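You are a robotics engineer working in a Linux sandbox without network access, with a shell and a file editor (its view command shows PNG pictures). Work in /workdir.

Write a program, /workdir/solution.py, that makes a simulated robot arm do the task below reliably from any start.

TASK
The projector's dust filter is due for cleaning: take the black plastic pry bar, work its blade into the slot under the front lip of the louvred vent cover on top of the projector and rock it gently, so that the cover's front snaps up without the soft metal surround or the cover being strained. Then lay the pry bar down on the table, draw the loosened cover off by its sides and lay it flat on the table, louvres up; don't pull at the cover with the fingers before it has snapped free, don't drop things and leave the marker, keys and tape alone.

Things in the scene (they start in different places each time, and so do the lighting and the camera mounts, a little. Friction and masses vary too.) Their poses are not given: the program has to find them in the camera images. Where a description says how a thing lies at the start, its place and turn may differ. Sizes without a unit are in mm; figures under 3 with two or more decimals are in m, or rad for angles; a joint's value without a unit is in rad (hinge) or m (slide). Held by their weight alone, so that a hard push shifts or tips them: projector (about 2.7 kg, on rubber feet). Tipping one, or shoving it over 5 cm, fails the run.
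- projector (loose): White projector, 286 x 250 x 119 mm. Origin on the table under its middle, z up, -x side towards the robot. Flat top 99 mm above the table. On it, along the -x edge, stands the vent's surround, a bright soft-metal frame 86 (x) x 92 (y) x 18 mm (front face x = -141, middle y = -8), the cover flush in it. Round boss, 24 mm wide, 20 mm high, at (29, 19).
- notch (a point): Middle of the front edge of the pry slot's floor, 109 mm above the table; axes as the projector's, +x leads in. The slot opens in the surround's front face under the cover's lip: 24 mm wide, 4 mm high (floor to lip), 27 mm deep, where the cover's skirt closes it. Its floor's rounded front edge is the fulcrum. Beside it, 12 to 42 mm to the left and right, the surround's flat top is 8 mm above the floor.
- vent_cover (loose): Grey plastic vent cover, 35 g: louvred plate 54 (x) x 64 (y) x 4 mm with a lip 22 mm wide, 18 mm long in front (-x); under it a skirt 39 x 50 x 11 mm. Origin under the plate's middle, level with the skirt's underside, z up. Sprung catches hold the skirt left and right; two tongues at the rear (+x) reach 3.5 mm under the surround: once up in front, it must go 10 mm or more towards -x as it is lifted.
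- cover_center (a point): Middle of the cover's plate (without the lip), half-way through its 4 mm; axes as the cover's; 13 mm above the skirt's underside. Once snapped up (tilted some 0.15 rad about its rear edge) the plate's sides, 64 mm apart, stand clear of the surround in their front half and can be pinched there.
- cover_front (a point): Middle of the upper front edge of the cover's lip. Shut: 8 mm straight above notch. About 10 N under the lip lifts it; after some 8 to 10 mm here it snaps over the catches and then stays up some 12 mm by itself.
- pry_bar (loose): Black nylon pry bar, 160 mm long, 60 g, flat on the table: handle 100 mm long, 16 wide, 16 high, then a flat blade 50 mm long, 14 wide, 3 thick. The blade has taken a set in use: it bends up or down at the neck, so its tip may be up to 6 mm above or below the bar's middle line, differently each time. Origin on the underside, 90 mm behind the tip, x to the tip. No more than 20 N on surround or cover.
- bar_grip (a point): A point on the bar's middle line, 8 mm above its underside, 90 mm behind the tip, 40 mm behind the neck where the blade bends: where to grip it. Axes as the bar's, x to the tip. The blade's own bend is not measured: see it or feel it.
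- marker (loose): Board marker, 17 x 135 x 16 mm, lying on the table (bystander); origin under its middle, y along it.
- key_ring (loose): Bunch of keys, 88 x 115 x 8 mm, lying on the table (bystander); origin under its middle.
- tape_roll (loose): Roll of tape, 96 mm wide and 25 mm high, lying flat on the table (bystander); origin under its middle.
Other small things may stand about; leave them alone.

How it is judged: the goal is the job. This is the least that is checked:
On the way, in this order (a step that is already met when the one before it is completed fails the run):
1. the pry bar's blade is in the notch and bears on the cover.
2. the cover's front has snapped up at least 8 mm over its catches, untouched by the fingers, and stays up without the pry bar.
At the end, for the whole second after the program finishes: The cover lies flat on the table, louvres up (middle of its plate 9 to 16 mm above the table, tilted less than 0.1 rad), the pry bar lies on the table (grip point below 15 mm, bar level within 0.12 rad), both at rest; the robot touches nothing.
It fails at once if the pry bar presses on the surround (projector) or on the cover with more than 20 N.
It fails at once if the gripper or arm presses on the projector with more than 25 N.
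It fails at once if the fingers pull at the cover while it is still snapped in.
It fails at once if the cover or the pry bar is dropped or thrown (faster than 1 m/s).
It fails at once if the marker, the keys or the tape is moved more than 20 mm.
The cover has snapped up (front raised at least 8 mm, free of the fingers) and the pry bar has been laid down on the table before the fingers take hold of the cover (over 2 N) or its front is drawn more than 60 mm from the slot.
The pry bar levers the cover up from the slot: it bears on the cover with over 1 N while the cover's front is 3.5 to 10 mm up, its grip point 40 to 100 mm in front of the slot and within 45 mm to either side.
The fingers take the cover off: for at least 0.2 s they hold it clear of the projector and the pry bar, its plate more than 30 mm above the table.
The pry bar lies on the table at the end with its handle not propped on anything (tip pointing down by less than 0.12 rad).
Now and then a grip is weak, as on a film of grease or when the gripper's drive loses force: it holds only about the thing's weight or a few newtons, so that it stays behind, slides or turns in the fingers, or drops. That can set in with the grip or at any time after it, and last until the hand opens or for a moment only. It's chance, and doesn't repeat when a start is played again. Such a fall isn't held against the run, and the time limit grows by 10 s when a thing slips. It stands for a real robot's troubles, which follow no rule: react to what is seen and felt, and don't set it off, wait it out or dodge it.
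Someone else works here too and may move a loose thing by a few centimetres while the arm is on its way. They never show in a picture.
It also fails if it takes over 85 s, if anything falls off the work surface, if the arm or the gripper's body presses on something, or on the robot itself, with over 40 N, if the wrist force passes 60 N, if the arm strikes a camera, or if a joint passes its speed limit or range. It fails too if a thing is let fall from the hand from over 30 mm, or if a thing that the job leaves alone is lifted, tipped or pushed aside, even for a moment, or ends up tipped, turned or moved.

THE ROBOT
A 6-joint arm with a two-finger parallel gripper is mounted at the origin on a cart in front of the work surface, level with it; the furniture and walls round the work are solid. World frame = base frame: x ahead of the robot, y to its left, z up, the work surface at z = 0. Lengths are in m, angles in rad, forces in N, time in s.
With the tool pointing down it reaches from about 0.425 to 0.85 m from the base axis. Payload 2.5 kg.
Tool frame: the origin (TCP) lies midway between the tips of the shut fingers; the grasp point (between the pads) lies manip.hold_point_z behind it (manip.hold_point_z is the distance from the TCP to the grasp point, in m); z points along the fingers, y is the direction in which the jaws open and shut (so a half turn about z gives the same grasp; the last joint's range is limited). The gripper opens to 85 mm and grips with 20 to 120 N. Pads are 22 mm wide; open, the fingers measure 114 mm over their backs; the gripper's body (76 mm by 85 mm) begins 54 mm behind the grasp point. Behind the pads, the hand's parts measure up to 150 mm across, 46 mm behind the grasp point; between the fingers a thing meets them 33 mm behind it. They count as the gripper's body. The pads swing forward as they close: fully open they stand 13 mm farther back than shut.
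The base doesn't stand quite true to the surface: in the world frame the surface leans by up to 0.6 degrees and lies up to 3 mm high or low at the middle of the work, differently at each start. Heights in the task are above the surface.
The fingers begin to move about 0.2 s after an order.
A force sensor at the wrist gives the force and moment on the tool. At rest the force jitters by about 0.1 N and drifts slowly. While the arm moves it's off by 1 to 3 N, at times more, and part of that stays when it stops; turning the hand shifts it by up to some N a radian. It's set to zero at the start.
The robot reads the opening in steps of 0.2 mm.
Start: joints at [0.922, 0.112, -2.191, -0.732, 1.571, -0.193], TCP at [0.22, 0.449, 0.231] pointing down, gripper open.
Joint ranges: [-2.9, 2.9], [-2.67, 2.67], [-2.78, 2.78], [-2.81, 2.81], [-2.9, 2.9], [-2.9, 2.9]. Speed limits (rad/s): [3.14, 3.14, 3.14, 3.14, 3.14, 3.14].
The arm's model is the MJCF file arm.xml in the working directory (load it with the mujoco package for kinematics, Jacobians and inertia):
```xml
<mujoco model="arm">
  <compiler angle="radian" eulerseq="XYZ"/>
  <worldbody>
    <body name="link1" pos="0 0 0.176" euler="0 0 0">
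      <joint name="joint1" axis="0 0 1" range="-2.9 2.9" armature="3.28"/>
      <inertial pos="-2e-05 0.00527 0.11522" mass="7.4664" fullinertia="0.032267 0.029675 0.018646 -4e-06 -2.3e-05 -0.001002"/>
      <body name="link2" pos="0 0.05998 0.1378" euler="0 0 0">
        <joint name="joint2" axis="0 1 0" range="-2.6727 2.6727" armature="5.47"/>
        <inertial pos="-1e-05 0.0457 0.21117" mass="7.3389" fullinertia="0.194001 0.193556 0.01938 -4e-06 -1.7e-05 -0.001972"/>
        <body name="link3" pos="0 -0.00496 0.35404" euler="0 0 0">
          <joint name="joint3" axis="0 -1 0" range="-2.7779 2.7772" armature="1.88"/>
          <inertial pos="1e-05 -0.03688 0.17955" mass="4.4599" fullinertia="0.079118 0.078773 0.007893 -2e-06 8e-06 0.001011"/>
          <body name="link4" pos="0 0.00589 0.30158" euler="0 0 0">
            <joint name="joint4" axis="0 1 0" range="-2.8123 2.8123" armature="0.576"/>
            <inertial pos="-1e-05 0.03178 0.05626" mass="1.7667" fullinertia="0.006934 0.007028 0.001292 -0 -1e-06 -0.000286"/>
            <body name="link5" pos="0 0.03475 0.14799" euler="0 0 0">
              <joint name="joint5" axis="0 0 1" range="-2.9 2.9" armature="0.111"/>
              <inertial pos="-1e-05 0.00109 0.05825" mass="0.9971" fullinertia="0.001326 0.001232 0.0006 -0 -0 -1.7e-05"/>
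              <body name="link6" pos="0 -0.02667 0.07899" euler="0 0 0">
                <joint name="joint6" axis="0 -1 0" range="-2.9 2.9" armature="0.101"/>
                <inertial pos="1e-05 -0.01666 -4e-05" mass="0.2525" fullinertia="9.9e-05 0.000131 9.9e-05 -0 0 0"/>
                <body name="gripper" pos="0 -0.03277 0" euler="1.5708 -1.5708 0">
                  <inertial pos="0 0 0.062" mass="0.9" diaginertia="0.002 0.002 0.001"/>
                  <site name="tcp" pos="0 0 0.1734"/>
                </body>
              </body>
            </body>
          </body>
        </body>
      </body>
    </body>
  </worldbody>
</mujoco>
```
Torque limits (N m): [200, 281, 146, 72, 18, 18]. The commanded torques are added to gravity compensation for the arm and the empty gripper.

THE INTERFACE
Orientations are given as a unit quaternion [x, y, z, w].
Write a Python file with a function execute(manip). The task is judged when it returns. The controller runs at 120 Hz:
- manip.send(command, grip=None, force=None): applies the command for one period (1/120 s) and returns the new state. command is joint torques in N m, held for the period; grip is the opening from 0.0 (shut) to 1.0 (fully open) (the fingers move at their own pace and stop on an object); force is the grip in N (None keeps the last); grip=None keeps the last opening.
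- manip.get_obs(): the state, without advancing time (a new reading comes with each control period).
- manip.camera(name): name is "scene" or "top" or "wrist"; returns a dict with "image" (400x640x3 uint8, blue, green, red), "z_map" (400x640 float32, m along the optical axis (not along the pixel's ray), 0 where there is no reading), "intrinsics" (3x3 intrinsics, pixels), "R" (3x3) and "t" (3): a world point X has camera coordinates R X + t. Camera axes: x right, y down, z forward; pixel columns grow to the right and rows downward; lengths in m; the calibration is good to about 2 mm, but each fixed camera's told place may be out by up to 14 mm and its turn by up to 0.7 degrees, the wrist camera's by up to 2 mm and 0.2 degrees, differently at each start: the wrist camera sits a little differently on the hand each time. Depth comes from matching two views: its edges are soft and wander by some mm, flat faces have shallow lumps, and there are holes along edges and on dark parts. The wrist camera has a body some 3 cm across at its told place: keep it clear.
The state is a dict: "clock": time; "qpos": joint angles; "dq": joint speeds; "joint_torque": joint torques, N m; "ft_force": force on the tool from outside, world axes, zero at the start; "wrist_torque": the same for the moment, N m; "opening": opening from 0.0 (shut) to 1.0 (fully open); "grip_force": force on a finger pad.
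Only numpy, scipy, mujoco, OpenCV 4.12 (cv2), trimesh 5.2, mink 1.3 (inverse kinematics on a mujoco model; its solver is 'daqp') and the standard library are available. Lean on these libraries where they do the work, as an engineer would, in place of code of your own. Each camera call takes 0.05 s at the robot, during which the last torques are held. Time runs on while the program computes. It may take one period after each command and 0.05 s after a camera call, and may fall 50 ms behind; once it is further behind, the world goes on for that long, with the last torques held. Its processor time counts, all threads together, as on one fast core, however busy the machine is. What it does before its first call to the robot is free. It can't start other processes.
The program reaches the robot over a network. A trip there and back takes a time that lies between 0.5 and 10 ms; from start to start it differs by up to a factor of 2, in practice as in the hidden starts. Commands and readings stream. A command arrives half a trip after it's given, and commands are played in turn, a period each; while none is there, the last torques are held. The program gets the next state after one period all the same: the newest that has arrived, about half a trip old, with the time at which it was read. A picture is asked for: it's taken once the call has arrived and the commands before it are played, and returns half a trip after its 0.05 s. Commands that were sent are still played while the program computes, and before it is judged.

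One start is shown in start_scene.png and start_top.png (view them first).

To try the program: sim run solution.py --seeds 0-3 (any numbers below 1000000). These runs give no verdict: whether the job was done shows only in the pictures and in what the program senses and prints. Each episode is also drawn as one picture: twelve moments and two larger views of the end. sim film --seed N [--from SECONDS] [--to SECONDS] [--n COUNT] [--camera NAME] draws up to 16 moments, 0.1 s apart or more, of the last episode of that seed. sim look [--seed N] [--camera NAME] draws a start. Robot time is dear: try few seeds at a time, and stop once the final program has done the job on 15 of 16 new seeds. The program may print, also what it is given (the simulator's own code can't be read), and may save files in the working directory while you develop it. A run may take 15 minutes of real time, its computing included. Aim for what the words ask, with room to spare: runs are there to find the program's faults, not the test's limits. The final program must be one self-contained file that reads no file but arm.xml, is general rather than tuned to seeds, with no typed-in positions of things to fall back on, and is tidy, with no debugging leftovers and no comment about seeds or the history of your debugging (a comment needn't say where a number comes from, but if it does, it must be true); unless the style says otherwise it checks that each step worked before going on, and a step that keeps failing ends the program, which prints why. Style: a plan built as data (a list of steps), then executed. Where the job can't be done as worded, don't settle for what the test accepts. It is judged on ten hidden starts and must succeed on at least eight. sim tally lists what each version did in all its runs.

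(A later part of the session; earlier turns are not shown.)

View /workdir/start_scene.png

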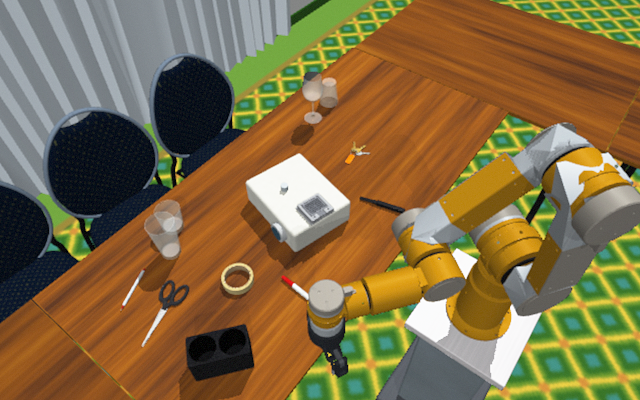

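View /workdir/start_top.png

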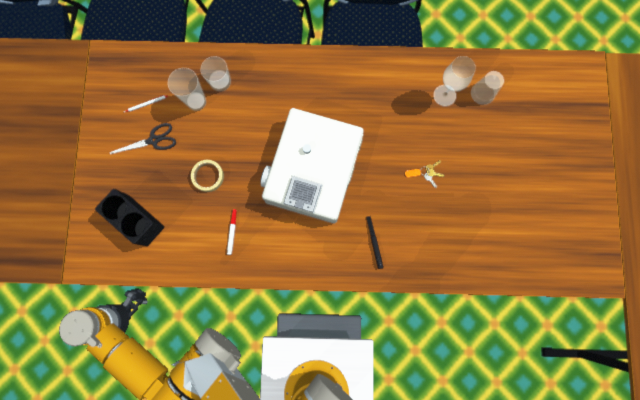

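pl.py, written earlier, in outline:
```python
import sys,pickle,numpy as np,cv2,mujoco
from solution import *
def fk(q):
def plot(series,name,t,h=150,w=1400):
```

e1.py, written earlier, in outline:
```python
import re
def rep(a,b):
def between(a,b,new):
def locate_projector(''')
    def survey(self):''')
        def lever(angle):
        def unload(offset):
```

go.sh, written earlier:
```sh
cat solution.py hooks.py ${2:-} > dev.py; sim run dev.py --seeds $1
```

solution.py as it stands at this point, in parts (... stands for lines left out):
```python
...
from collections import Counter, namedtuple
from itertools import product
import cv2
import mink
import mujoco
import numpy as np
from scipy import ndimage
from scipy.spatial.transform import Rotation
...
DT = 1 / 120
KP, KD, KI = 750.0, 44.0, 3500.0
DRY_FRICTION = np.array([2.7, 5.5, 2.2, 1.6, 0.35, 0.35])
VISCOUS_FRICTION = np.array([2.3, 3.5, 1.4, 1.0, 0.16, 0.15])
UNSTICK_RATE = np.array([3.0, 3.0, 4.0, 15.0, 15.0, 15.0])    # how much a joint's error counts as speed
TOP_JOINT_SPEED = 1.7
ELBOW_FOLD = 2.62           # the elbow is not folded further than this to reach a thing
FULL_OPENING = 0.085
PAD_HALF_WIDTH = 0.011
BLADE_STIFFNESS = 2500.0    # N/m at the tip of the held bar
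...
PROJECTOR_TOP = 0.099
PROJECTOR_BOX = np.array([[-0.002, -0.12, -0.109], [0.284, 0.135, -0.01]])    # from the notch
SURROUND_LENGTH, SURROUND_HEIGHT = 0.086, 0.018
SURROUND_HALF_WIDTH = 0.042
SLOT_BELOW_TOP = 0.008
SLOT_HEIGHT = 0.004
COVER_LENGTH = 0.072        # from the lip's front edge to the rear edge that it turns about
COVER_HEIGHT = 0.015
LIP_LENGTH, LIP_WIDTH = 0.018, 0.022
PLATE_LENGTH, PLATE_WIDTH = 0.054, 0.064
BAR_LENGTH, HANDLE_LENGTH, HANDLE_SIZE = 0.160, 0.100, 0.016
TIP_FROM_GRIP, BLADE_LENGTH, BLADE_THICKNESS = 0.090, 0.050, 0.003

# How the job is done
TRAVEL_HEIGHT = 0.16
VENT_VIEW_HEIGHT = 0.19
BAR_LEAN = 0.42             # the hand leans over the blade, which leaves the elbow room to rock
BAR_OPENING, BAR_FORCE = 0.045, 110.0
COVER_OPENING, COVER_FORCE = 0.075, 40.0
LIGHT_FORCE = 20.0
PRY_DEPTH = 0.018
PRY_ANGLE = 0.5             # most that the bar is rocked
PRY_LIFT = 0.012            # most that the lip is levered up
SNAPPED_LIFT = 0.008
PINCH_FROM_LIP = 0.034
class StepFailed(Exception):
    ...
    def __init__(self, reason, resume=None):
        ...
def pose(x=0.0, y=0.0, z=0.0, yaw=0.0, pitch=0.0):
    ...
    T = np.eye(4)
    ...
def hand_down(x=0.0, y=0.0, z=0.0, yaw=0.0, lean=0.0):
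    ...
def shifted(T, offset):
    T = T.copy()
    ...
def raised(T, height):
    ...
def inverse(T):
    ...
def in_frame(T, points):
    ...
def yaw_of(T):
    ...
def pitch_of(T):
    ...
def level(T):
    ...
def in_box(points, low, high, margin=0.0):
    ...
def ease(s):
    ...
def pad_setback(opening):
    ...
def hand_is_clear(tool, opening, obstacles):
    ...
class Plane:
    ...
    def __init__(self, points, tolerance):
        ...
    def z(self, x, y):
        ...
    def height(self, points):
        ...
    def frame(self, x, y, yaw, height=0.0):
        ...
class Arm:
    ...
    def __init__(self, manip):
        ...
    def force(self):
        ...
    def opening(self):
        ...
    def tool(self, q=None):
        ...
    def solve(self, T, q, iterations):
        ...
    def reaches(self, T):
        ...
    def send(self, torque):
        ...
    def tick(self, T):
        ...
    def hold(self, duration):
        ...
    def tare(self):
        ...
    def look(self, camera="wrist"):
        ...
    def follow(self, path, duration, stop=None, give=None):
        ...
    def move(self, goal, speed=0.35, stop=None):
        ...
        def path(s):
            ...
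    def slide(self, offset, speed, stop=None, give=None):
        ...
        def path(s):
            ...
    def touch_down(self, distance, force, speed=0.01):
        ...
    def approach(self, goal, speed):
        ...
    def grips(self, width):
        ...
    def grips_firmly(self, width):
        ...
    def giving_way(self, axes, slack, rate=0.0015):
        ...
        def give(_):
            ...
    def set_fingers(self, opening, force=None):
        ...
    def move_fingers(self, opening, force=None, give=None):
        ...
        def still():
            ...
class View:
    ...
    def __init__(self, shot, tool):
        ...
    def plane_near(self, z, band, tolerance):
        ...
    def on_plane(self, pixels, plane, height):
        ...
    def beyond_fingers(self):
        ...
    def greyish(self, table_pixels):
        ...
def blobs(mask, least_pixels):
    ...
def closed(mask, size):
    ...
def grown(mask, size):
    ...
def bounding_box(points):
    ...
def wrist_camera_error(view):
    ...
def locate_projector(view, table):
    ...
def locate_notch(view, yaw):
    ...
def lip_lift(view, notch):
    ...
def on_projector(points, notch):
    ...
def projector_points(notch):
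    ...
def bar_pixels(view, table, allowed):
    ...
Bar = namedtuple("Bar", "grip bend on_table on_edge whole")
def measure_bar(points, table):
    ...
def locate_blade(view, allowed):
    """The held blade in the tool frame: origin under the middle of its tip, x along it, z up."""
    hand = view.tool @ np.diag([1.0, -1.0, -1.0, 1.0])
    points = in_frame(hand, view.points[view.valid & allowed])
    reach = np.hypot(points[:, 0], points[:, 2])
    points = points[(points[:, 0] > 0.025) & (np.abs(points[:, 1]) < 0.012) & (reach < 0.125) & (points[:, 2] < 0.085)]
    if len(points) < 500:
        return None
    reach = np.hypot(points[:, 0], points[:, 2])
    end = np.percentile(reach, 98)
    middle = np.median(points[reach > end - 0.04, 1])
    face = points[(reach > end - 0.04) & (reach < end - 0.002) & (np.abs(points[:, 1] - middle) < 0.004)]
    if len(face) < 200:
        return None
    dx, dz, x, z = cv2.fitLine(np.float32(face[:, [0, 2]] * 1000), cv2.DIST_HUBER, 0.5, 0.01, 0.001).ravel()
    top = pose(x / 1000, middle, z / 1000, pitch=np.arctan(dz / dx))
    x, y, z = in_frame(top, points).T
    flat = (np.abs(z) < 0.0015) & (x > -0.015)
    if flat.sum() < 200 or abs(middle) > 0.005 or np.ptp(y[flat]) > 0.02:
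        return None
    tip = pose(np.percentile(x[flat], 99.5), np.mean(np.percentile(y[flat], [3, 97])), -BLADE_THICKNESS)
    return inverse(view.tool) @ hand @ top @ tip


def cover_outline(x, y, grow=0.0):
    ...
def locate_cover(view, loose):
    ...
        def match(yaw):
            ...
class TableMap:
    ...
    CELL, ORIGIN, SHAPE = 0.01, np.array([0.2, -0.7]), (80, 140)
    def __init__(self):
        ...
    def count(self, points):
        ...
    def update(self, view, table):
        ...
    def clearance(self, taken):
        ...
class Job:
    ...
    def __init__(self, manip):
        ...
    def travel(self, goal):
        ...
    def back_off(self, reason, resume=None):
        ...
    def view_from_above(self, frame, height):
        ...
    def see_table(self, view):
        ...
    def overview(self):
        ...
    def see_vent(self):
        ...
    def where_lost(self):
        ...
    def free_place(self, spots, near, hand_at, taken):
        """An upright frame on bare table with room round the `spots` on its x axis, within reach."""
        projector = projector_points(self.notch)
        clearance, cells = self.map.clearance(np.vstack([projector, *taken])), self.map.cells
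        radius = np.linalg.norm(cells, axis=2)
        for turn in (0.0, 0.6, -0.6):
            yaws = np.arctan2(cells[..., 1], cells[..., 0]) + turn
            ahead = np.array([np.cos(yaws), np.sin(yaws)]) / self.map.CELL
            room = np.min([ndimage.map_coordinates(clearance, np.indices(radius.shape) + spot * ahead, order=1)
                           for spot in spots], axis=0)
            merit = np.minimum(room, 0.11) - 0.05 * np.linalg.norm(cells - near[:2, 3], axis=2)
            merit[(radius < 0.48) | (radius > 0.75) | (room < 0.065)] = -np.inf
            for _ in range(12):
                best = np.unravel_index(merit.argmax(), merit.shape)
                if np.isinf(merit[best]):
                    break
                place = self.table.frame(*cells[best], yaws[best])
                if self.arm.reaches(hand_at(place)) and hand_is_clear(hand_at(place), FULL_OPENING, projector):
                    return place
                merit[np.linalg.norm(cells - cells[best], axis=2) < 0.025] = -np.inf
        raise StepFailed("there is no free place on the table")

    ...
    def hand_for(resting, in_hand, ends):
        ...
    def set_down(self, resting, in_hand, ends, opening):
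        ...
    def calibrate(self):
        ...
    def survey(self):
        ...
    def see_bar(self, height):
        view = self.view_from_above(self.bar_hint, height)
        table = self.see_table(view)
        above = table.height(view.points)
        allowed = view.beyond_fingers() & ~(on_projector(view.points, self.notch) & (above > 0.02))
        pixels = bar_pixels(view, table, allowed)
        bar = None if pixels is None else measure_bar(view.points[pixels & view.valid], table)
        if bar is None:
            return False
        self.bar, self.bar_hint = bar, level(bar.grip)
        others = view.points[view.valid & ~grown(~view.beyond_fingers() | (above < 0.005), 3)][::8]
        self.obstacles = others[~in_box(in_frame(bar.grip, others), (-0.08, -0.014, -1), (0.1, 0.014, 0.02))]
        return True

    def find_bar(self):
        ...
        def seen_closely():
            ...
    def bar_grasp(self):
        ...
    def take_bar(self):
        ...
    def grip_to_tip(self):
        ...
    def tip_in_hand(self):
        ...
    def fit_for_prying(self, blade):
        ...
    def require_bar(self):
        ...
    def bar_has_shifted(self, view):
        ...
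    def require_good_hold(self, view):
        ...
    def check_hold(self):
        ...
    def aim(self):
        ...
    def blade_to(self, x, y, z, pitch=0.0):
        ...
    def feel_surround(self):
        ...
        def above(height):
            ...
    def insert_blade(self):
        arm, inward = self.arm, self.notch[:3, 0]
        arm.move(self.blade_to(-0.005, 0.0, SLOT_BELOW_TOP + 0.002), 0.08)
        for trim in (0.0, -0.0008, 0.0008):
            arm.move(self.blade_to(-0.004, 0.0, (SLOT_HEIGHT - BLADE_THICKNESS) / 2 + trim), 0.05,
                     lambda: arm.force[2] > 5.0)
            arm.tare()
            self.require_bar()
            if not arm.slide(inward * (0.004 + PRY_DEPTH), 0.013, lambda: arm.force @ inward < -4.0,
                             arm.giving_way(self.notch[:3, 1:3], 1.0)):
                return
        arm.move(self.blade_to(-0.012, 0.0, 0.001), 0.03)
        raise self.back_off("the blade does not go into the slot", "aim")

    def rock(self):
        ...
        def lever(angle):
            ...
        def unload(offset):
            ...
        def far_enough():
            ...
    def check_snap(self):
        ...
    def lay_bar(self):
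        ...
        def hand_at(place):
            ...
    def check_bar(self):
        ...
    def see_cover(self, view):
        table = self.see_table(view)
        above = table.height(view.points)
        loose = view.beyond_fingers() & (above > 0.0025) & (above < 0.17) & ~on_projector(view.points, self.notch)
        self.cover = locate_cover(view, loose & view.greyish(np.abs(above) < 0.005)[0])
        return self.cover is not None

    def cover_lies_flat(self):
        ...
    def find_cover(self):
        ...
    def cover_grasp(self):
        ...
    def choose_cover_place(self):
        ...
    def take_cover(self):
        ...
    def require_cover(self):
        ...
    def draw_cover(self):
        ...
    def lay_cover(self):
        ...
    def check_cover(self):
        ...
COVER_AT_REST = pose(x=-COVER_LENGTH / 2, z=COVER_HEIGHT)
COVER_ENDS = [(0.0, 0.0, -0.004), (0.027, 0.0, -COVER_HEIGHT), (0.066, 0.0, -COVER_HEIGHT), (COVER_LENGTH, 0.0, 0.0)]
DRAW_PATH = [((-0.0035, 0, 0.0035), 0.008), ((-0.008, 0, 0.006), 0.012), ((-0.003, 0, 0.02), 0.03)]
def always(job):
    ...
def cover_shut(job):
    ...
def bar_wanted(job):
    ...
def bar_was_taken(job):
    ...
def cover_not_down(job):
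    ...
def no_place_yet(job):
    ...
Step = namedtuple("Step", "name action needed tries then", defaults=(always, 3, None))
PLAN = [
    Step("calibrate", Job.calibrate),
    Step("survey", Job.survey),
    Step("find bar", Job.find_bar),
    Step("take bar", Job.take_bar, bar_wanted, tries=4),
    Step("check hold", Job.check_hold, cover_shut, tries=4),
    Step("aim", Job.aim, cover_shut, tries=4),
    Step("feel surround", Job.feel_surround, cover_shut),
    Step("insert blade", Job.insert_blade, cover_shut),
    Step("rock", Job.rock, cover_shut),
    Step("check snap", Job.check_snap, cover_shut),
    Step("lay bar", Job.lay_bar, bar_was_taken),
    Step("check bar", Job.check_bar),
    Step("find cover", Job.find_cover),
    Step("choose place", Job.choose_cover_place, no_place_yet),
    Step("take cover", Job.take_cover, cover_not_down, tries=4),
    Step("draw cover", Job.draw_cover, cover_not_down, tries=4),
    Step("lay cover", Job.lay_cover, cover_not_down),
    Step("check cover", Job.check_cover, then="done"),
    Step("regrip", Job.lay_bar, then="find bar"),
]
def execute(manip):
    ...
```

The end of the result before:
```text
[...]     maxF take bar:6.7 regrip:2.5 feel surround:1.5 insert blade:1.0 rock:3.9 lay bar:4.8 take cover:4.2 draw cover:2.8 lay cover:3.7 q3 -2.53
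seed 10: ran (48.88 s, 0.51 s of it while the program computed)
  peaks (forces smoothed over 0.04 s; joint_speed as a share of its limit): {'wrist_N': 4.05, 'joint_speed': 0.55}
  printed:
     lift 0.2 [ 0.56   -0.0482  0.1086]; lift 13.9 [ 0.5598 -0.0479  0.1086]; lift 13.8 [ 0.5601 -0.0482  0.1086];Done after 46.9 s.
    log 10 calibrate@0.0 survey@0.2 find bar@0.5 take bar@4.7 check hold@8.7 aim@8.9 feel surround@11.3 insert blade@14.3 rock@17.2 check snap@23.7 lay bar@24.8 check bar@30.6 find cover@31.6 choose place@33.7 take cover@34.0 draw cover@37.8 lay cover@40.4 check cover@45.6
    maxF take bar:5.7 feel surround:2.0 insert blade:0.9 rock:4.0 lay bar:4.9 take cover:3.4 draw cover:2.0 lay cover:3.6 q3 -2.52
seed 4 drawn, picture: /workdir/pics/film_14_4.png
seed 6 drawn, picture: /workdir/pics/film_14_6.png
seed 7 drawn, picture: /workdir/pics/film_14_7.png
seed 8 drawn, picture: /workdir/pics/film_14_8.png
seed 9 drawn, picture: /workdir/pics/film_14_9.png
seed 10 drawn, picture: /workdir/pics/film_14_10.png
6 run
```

```bash
cd /workdir; cat > t6.py <<'E'
from pl import *
for n in range(3,12):
  L,P,J=load(n);N=J[-1][2]['notch'];r=[]
  for name,shot,tool,t in P:
    if name in('check hold','aim','check snap','lay bar','regrip'):
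      v=View(shot,tool);b=locate_blade(v,(v.points[...,2]>.018)&~on_projector(v.points,N));r.append(np.r_[b[:3,3]*1e3,pitch_of(b)].round(2))
  print(n,*r)
L,P,J=load(11);o=[]
for name,shot,tool,t in P[4:6]:
    im=shot['image'].copy();im[shot['z_map']==0]=(0,0,255);o.append(np.hstack([shot['image'],im]))
cv2.imwrite('m.png',np.vstack(o))
E
python t6.py
```

View /workdir/m.png

```text
3 [ 80.22   0.07 -33.64  -0.42] [ 80.11   0.04 -33.57  -0.42] [ 80.07   0.02 -33.71  -0.43] [ 80.14   0.08 -33.67  -0.43]
4 [ 78.79  -0.2  -39.34  -0.43] [ 78.68  -0.17 -39.33  -0.43] [ 78.73  -0.19 -39.38  -0.43] [ 78.66  -0.18 -39.39  -0.43]
5 [ 78.31  -0.24 -36.56  -0.42] [ 78.09  -0.25 -36.61  -0.42] [ 78.24  -0.29 -36.7   -0.42] [ 78.18  -0.25 -36.64  -0.42]
6 [ 80.18  -0.33 -31.39  -0.41] [ 80.18  -0.4  -31.52  -0.41] [ 80.12  -0.35 -31.47  -0.41] [ 80.13  -0.36 -31.53  -0.41]
7 [ 77.07  -0.11 -40.62  -0.42] [ 77.01  -0.14 -40.64  -0.41] [ 77.1   -0.16 -40.54  -0.41] [ 77.02  -0.13 -40.6   -0.41]
8 [ 77.17  -0.02 -38.25  -0.42] [ 77.02  -0.02 -38.32  -0.42] [ 77.09   0.04 -38.3   -0.42] [ 77.13  -0.06 -38.44  -0.42]
9 [ 79.51  -0.43 -33.81  -0.42] [ 79.49  -0.48 -33.81  -0.42] [ 79.48  -0.59 -33.78  -0.42] [ 79.45  -0.45 -33.81  -0.42]
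10 [ 77.68  -0.23 -37.41  -0.41] [ 77.67  -0.25 -37.4   -0.41] [ 77.73  -0.27 -37.47  -0.41] [ 77.71  -0.25 -37.4   -0.41]
11 [ 75.51  -0.07 -38.33  -0.42] [ 75.37  -0.2  -38.75  -0.43] [ 75.39  -0.23 -38.77  -0.43] [ 76.8    0.03 -38.4   -0.42] [ 76.65   0.13 -38.37  -0.42] [ 76.64   0.05 -38.26  -0.41] [ 76.81   0.02 -38.35  -0.41]
```

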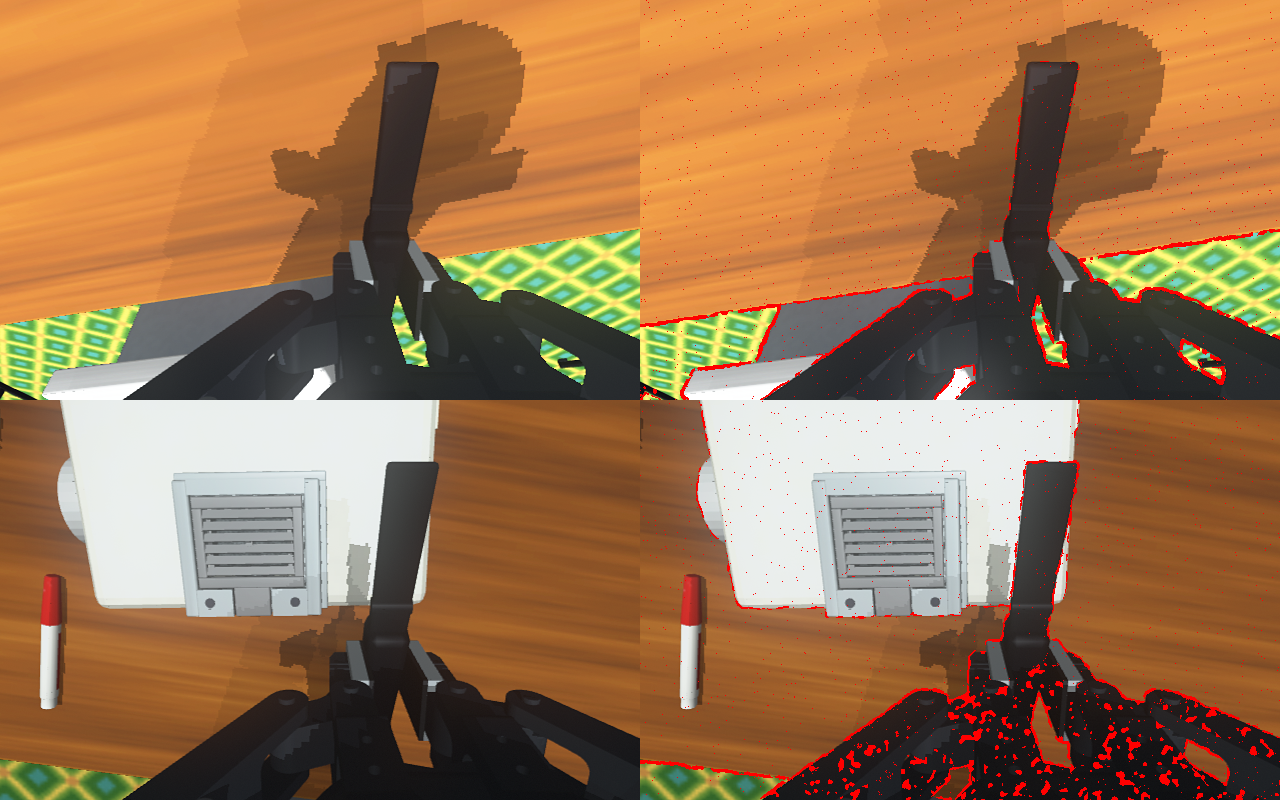

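```bash
cd /workdir; cat > t7.py <<'E'
from pl import *
for n in sys.argv[1:]:
  L,P,J=load(n);p=None;print('log',n)
  for l in L:
    k=(l['step'],round(l['opening']*85/1.5),round(np.log(l['grip_force']+.3)*1.5))
    if k!=p and l['step'] not in('take bar','find bar','check bar','find cover','check cover') and (l['grip_force']>.02):print(f"{l['clock']:.2f}",l['step'],f"{l['opening']*85:.1f} {l['grip_force']:.2f}",end=' | ')
    p=k
  print()
E
python t7.py 11
```

```text
log 11
8.70 check hold 12.7 110.52 | 8.96 aim 12.7 110.51 | 10.28 aim 13.4 90.23 | 10.28 aim 14.5 51.70 | 10.31 aim 15.0 33.91 | 11.30 regrip 15.2 20.35 | 16.23 regrip 15.9 5.47 | 22.36 check hold 12.7 110.39 | 22.62 aim 12.7 110.39 | 24.94 feel surround 12.7 110.13 | 28.03 insert blade 12.7 110.13 | 30.96 rock 12.7 110.14 | 37.40 check snap 12.7 110.34 | 38.56 lay bar 12.7 110.13 | 43.41 lay bar 13.4 89.84 | 43.42 lay bar 14.3 61.11 | 43.42 lay bar 15.2 29.02 | 43.43 lay bar 16.2 0.56 | 51.16 take cover 75.0 0.15 | 51.17 take cover 75.0 0.85 | 51.17 take cover 75.0 1.35 | 51.23 take cover 75.0 0.89 | 51.25 take cover 75.0 0.31 | 51.81 take cover 64.7 0.11 | 51.82 take cover 63.5 2.95 | 51.83 take cover 62.3 35.53 | 51.83 take cover 62.1 44.08 | 51.96 draw cover 62.1 43.11 | 54.53 lay cover 62.1 43.59 | 59.44 lay cover 62.6 27.87 | 59.45 lay cover 63.5 7.78 |
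```

```bash
cd /workdir; cat > inj.sh <<'E'
# usage: inj.sh seed step delay
cat > fault.py <<F
_s2=Arm.send;_ST={}
def _s3(self,t):
    g=self.grip;c=self.state['clock']
    if _STEP[0]=="$2": _ST.setdefault('t',c);_ST.setdefault('o',self.state['opening'])
    if 't' in _ST and 0<=c-_ST['t']-$3<${4:-0.5}: self.grip=_ST['o']+0.07
    _s2(self,t);self.grip=g
Arm.send=_s3
F
echo "== $*"; sh go.sh $1 fault.py
E
sh inj.sh 11 aim 1.6; sh inj.sh 12 "feel surround" 1.5;  sh inj.sh 13 rock 0.8; sh inj.sh 14 "lay cover" 0.3
```

```text
== 11 aim 1.6
seed 11: ran (74.72 s, 0.55 s of it while the program computed)
  peaks (forces smoothed over 0.04 s; joint_speed as a share of its limit): {'wrist_N': 14.4, 'joint_speed': 0.55}
  printed:
     lift -0.0 [ 0.5114 -0.0817  0.1059];11.2 s, aim: the pry bar does not sit firmly in the fingers
    14.1 s, regrip: the pry bar has slipped out of the hand
    22.0 s, check hold: the pry bar is not held right for prying
     lift -0.1 [ 0.5114 -0.0811  0.106 ]; lift 13.5 [ 0.5115 -0.0812  0.106 ]; lift 13.6 [ 0.5113 -0.081   0.1059];Done after 72.7 s.
    log 12 calibrate@0.0 survey@0.2 find bar@0.5 take bar@4.6 check hold@8.8 aim@9.0 regrip@11.2 find bar@14.1 take bar@16.2 check hold@21.8 regrip@22.0 find bar@27.7 take bar@29.0 check hold@33.4 aim@33.6 feel surround@36.0 insert blade@39.1 rock@42.1 check snap@48.6 lay bar@50.1 check bar@56.0 find cover@57.1 choose place@58.7 take cover@59.0 draw cover@63.0 lay cover@65.6 check cover@71.4
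    maxF take bar:6.4 regrip:18.5 feel surround:2.2 insert blade:1.4 rock:3.6 lay bar:3.4 take cover:3.8 draw cover:2.1 lay cover:3.3 q3 -2.52
seed 11 drawn, picture: /workdir/pics/film_15_11.png
1 run
== 12 feel surround 1.5
seed 12: ran (74.3 s, 0.54 s of it while the program computed)
  peaks (forces smoothed over 0.04 s; joint_speed as a share of its limit): {'wrist_N': 18.16, 'joint_speed': 0.55}
  printed:
     lift 0.1 [ 0.5115 -0.0061  0.1109];15.2 s, feel surround: the blade did not feel the surround where it was seen
     lift -0.0 [ 0.5117 -0.0057  0.111 ];16.5 s, aim: the pry bar has slipped out of the hand
    23.3 s, check hold: the pry bar is not held right for prying
     lift 0.1 [ 0.5119 -0.006   0.111 ]; lift 13.6 [ 0.5114 -0.006   0.111 ]; lift 13.5 [ 0.5118 -0.0058  0.111 ];Done after 72.3 s.
    log 13 calibrate@0.0 survey@0.2 find bar@0.5 take bar@4.3 check hold@8.5 aim@8.7 feel surround@10.9 aim@15.2 find bar@16.5 take bar@18.7 check hold@23.1 regrip@23.3 find bar@28.5 take bar@29.6 check hold@34.0 aim@34.2 feel surround@36.6 insert blade@39.8 rock@42.7 check snap@49.2 lay bar@50.3 check bar@56.1 find cover@57.2 choose place@58.8 take cover@59.2 draw cover@63.3 lay cover@65.9 check cover@71.1
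    maxF take bar:11.4 feel surround:2.1 regrip:24.5 insert blade:1.3 rock:3.6 lay bar:4.7 take cover:4.3 draw cover:2.0 lay cover:3.2 q3 -2.53
seed 12 drawn, picture: /workdir/pics/film_16_12.png
1 run
== 13 rock 0.8
seed 13: ran (48.23 s, 0.47 s of it while the program computed)
  peaks (forces smoothed over 0.04 s; joint_speed as a share of its limit): {'wrist_N': 4.45, 'joint_speed': 0.55}; upsets: ['pry_bar was moved 32 mm at 2.3 s']
  printed:
     lift 0.0 [ 0.571  -0.041   0.1093]; lift 12.2 [ 0.5714 -0.0413  0.1094]; lift 12.2 [ 0.5713 -0.0411  0.1093];Done after 46.3 s.
    log 14 calibrate@0.0 survey@0.2 find bar@0.5 take bar@4.8 check hold@9.0 aim@9.2 feel surround@11.5 insert blade@14.5 rock@17.4 check snap@23.5 lay bar@24.6 check bar@30.3 find cover@31.3 choose place@33.2 take cover@33.5 draw cover@37.4 lay cover@40.0 check cover@45.1
    maxF take bar:4.5 feel surround:2.0 insert blade:1.3 rock:4.7 lay bar:5.5 take cover:3.7 draw cover:3.7 lay cover:3.5 q3 -2.51
seed 13 drawn, picture: /workdir/pics/film_17_13.png
1 run
== 14 lay cover 0.3
seed 14: ran (57.31 s, 0.48 s of it while the program computed)
  peaks (forces smoothed over 0.04 s; joint_speed as a share of its limit): {'wrist_N': 4.3, 'joint_speed': 0.52}
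  printed:
     lift 0.0 [0.5367 0.0197 0.1089]; lift 13.7 [0.5367 0.0195 0.1089]; lift 13.6 [0.5369 0.0196 0.1089];43.0 s, lay cover: the cover has slipped out of the hand
     lift nan [0.5369 0.0196 0.1089]; lift -8.5 [0.5369 0.0196 0.1089]; lift -9.0 [0.5369 0.0196 0.1089];46.6 s, find cover: the wrist camera does not show the cover
     lift nan [0.5369 0.0196 0.1089]; lift -8.8 [0.5369 0.0196 0.1089]; lift -9.0 [0.5369 0.0196 0.1089];51.0 s, find cover: the wrist camera does not show the cover
     lift nan [0.5369 0.0196 0.1089]; lift -8.8 [0.5369 0.0196 0.1089]; lift -9.2 [0.5369 0.0196 0.1089];55.5 s, find cover: the wrist camera does not show the cover
    Giving up: 'find cover' keeps failing.
    log 15 calibrate@0.0 survey@0.2 find bar@0.5 take bar@4.2 check hold@8.3 aim@8.5 feel surround@10.7 insert blade@13.8 rock@16.7 check snap@23.2 lay bar@24.8 check bar@30.3 find cover@31.4 choose place@32.6 take cover@32.9 draw cover@37.0 lay cover@39.6 find cover@43.0 find cover@46.6 find cover@51.0
    maxF take bar:5.4 feel surround:1.7 insert blade:1.1 rock:4.0 lay bar:3.7 take cover:3.9 draw cover:1.9 lay cover:2.4 q3 -2.47
seed 14 drawn, picture: /workdir/pics/film_18_14.png
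1 run
```

```bash
cd /workdir; cat > mp.py <<'E'
from pl import *
ims=[]
for a in sys.argv[1:]:
  n,t0,t1=a.split(':');L,P,J=load(n)
  ims+=[cv2.putText(p[1]['image'].copy(),f'{n} {p[0]} {p[3]:.1f}',(5,20),0,.7,(255,255,0),2) for p in P if float(t0)<=p[3]<=float(t1)]
ims+= [ims[0]*0]*(-len(ims)%3);cv2.imwrite('m.png',np.vstack([np.hstack(ims[i:i+3]) for i in range(0,len(ims),3)]))
E
python mp.py 12:11:23 13:16:25 15:41:47; python pl.py 13 18 29 x
```

View /workdir/m2.png

```bash
cd /workdir; python mp.py 12:11:23 13:16:25 15:41:47
```

View /workdir/m.png

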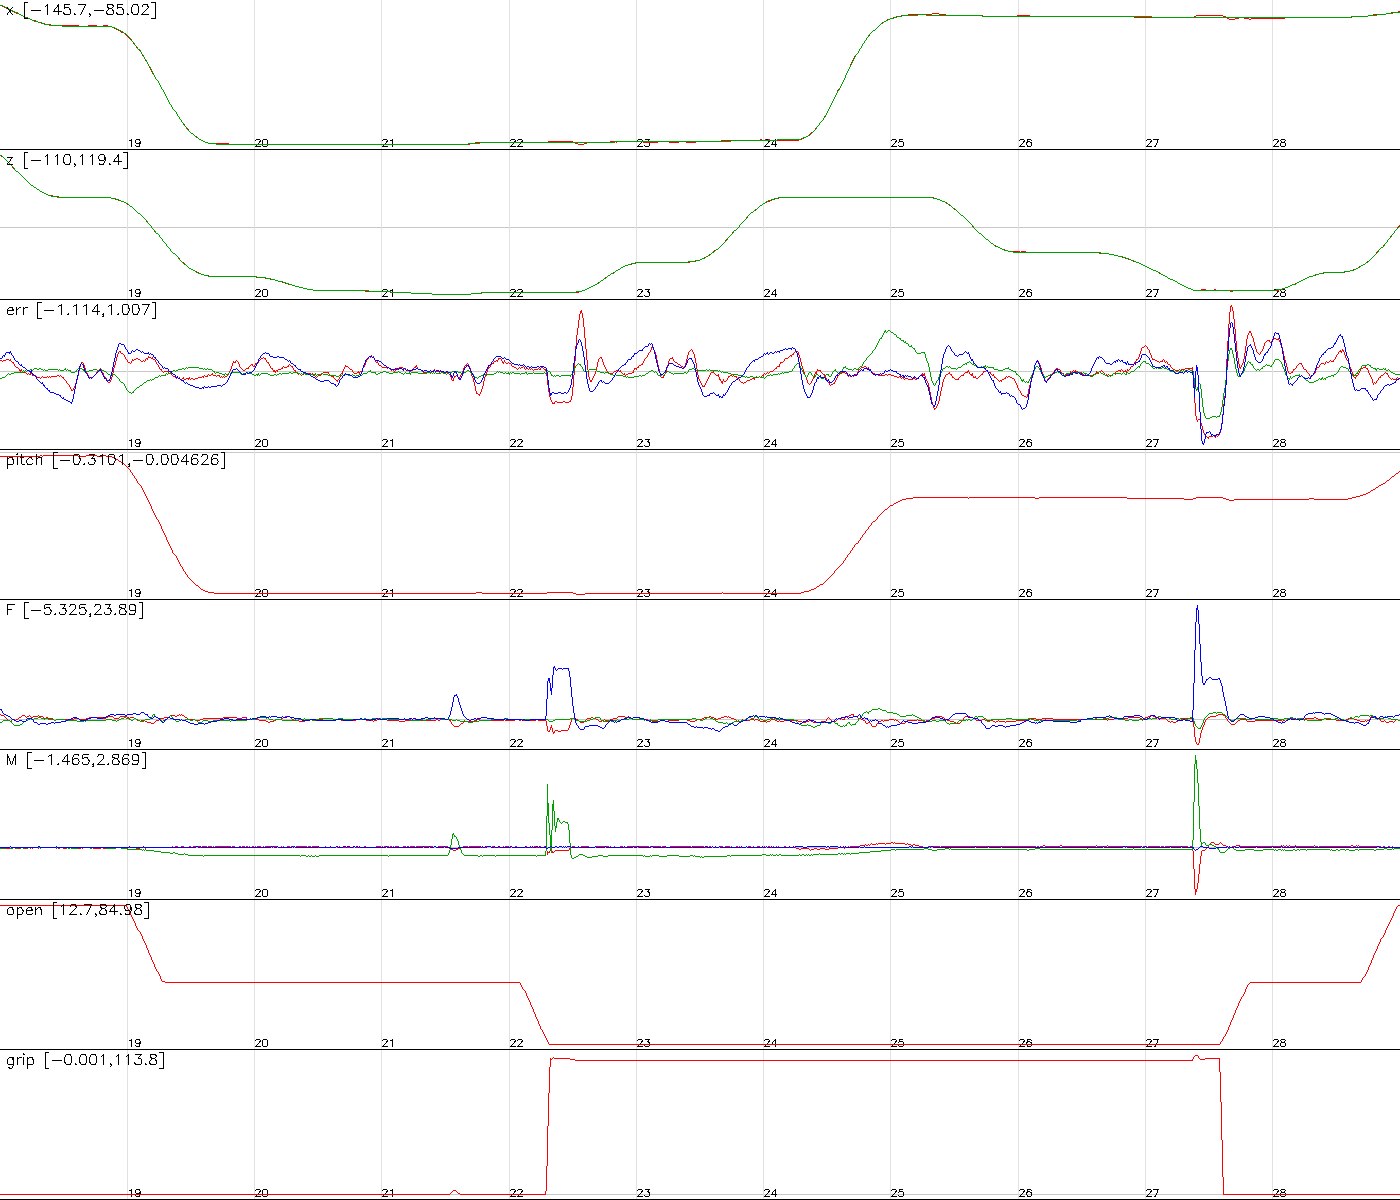

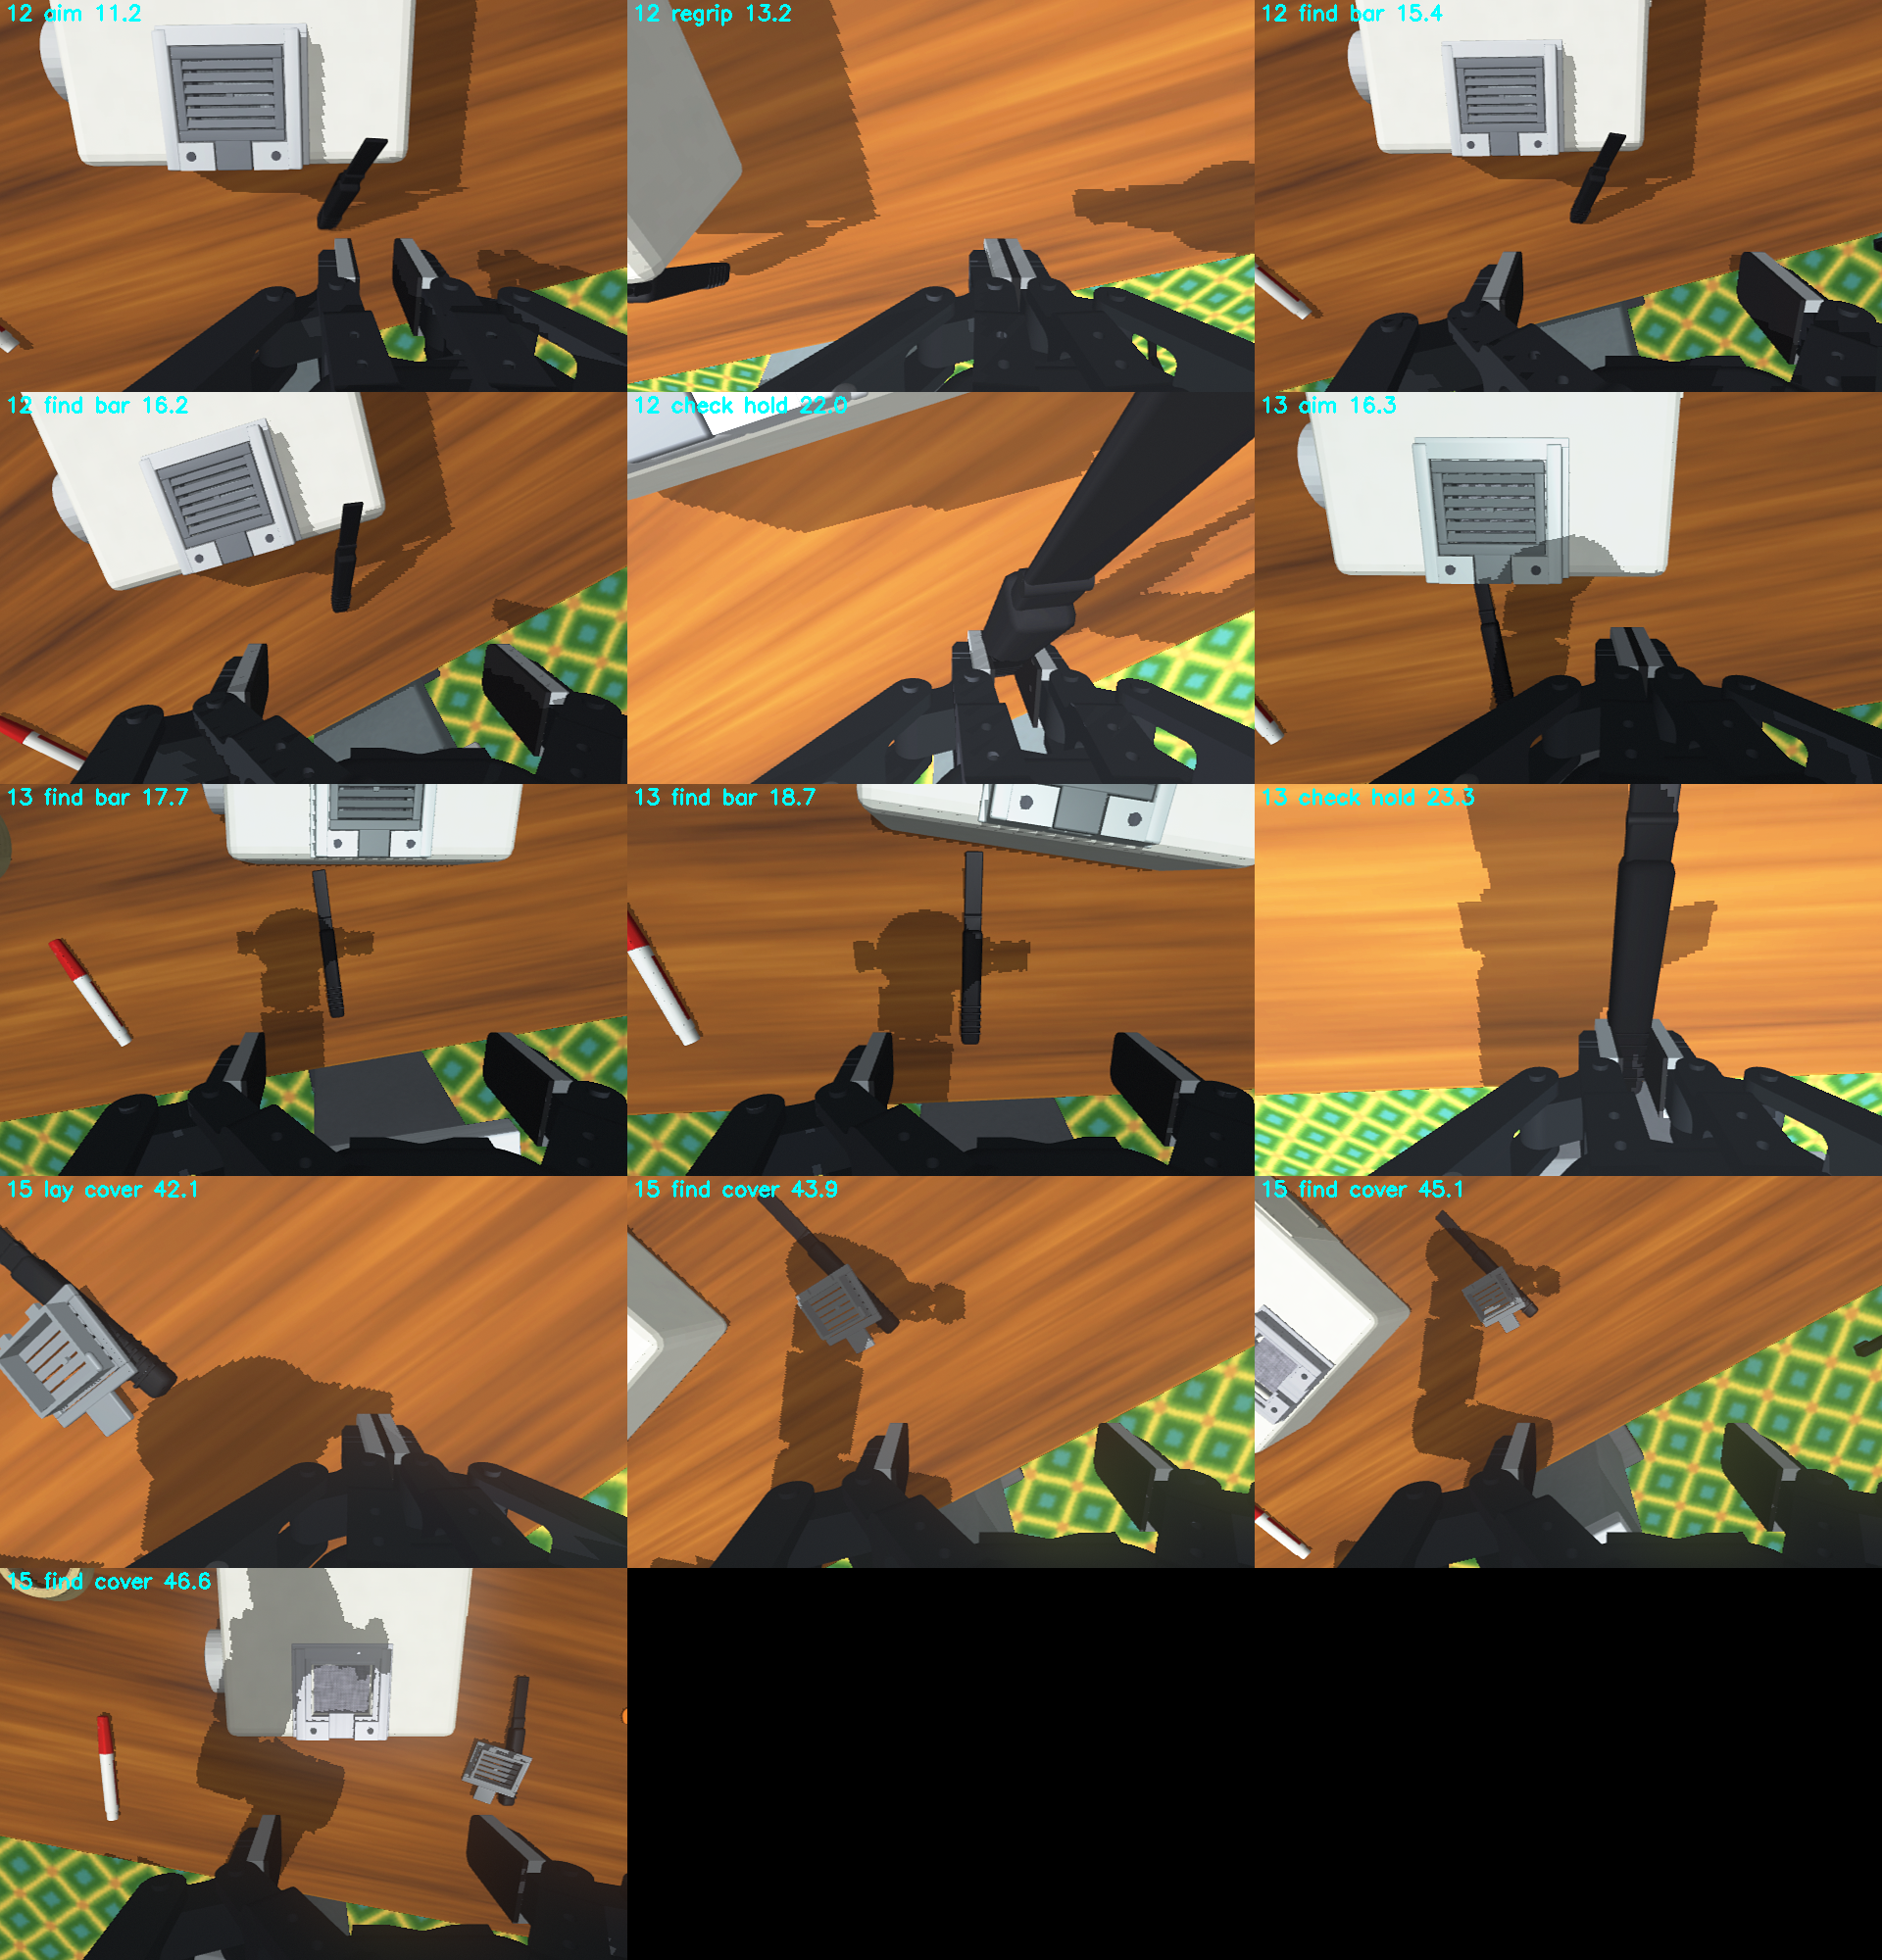

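```bash
cd /workdir; cat > e5.py <<'E'
import e1
from e1 import rep,between
rep('''    points = in_frame(hand, view.points[view.valid & allowed])
    reach = np.hypot(points[:, 0], points[:, 2])
    points = points[(points[:, 0] > 0.025) & (np.abs(points[:, 1]) < 0.012) & (reach < 0.125) & (points[:, 2] < 0.085)]
    if len(points) < 500:
        return None
''','''    points = in_frame(np.float32(hand), view.points)
    ahead = view.valid & allowed & in_box(points, (0.025, -0.012, -0.1), (0.125, 0.012, 0.085))
    points, tip_out_of_view = points[ahead], ahead[:3].sum() > 20
    if len(points) < 500 or tip_out_of_view:
        return None
''')
rep('''            arm.move(self.blade_to(-0.004, 0.0, (SLOT_HEIGHT - BLADE_THICKNESS) / 2 + trim), 0.05,
                     lambda: arm.force[2] > 5.0)
            arm.tare()
            self.require_bar()
''','''            if arm.move(self.blade_to(-0.004, 0.0, (SLOT_HEIGHT - BLADE_THICKNESS) / 2 + trim), 0.05,
                        lambda: arm.force[2] > 4.0):
                raise self.back_off("the blade came down on something", "aim")
            arm.tare()
            if not arm.grips_firmly(HANDLE_SIZE):
                break
''')
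rep("        self.cover = locate_cover(view, loose & view","        loose &= ~in_box(in_frame(np.float32(self.bar.grip), view.points), *BAR_BOX, 0.002)\n        self.cover = locate_cover(view, loose & view")
rep("(-0.08, -0.014, -1), (0.1, 0.014, 0.02))]","*BAR_BOX, 0.008)]")
rep("\n# How the job is done","BAR_BOX = np.array([[-0.07, -0.008, -0.008], [0.09, 0.008, 0.008]])             # from the grip point\n\n# How the job is done")
rep("np.minimum(room, 0.11)","np.minimum(room, 0.1)")
open('solution.py','w').write(e1.s)
E
python e5.py
cat > weak.sh <<'E'
# usage: weak.sh seed step delay opening_mm : light grip until the hand next opens
cat > fault.py <<F
_s2=Arm.send;_ST={}
def _s3(self,t):
    g=self.grip;c=self.state['clock']
    if _STEP[0]=="$2": _ST.setdefault('t',c)
    if 't' in _ST and c-_ST['t']>$3 and not _ST.get('end'):
        if g>0: _ST['end']=1
        else: self.grip=$4/85 if c-_ST['t']<$5 else 0
    _s2(self,t);self.grip=g
Arm.send=_s3
F
echo "== $*"; sh go.sh $1 fault.py
E
sh weak.sh 15 rock 0 16.0 7.5; sh inj.sh 16 "draw cover" 0.9; sh inj.sh 17 "draw cover" 1.9; python t7.py 16
```

```text
== 15 rock 0 16.0 7.5
seed 15: stopped at 2.52 s: the arm or the gripper's body pressed on something with over 40 N (2.52 s)
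  peaks (forces smoothed over 0.04 s; joint_speed as a share of its limit): {'wrist_N': 63.39, 'joint_speed': 0.65}
  printed:
    log 16 calibrate@0.0 survey@0.2 find bar@0.5
    maxF  q3 -2.68
seed 15 drawn, picture: /workdir/pics/film_19_15.png
1 run
== 16 draw cover 0.9
seed 16: ran (57.4 s, 0.75 s of it while the program computed)
  peaks (forces smoothed over 0.04 s; joint_speed as a share of its limit): {'wrist_N': 28.19, 'joint_speed': 0.55}; upsets: ['pry_bar was moved 20 mm at 2.3 s']
  printed:
     lift 0.1 [0.5145 0.1089 0.1115]; lift 13.7 [0.5142 0.1091 0.1115]; lift 13.5 [0.5148 0.1091 0.1115];41.0 s, draw cover: the cover is caught
     lift 11.2 [0.5148 0.1091 0.1115]; lift 10.9 [0.5148 0.1091 0.1115];Done after 55.5 s.
    log 17 calibrate@0.0 survey@0.2 find bar@0.5 take bar@4.3 check hold@8.5 aim@8.7 feel surround@11.1 insert blade@14.1 rock@17.0 check snap@23.6 lay bar@24.7 check bar@30.4 find cover@31.4 choose place@33.5 take cover@34.0 draw cover@37.9 find cover@41.0 take cover@43.0 draw cover@46.5 lay cover@49.1 check cover@54.3
    maxF take bar:4.5 feel surround:2.2 insert blade:1.5 rock:4.1 lay bar:2.6 take cover:4.9 draw cover:28.6 lay cover:3.6 q3 -2.47
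seed 16 drawn, picture: /workdir/pics/film_20_16.png
1 run
== 17 draw cover 1.9
seed 17: ran (57.11 s, 0.66 s of it while the program computed)
  peaks (forces smoothed over 0.04 s; joint_speed as a share of its limit): {'wrist_N': 4.97, 'joint_speed': 0.55}
  printed:
     lift 0.1 [ 0.6071 -0.0089  0.1106]; lift 13.5 [ 0.6072 -0.0093  0.1106]; lift 13.5 [ 0.6074 -0.0088  0.1106];41.2 s, draw cover: the cover has slipped out of the hand
     lift 16.4 [ 0.6074 -0.0088  0.1106];Done after 55.2 s.
    log 18 calibrate@0.0 survey@0.2 find bar@0.5 take bar@4.6 check hold@8.8 aim@9.0 feel surround@11.3 insert blade@14.3 rock@17.3 check snap@23.7 lay bar@24.8 check bar@30.6 find cover@31.6 choose place@33.7 take cover@34.1 draw cover@38.2 find cover@41.2 take cover@42.0 draw cover@46.0 lay cover@48.6 check cover@53.7
    maxF take bar:4.7 feel surround:2.7 insert blade:1.4 rock:3.5 lay bar:3.9 take cover:4.1 draw cover:5.2 lay cover:3.8 q3 -2.55
seed 17 drawn, picture: /workdir/pics/film_21_17.png
1 run
log 16
```

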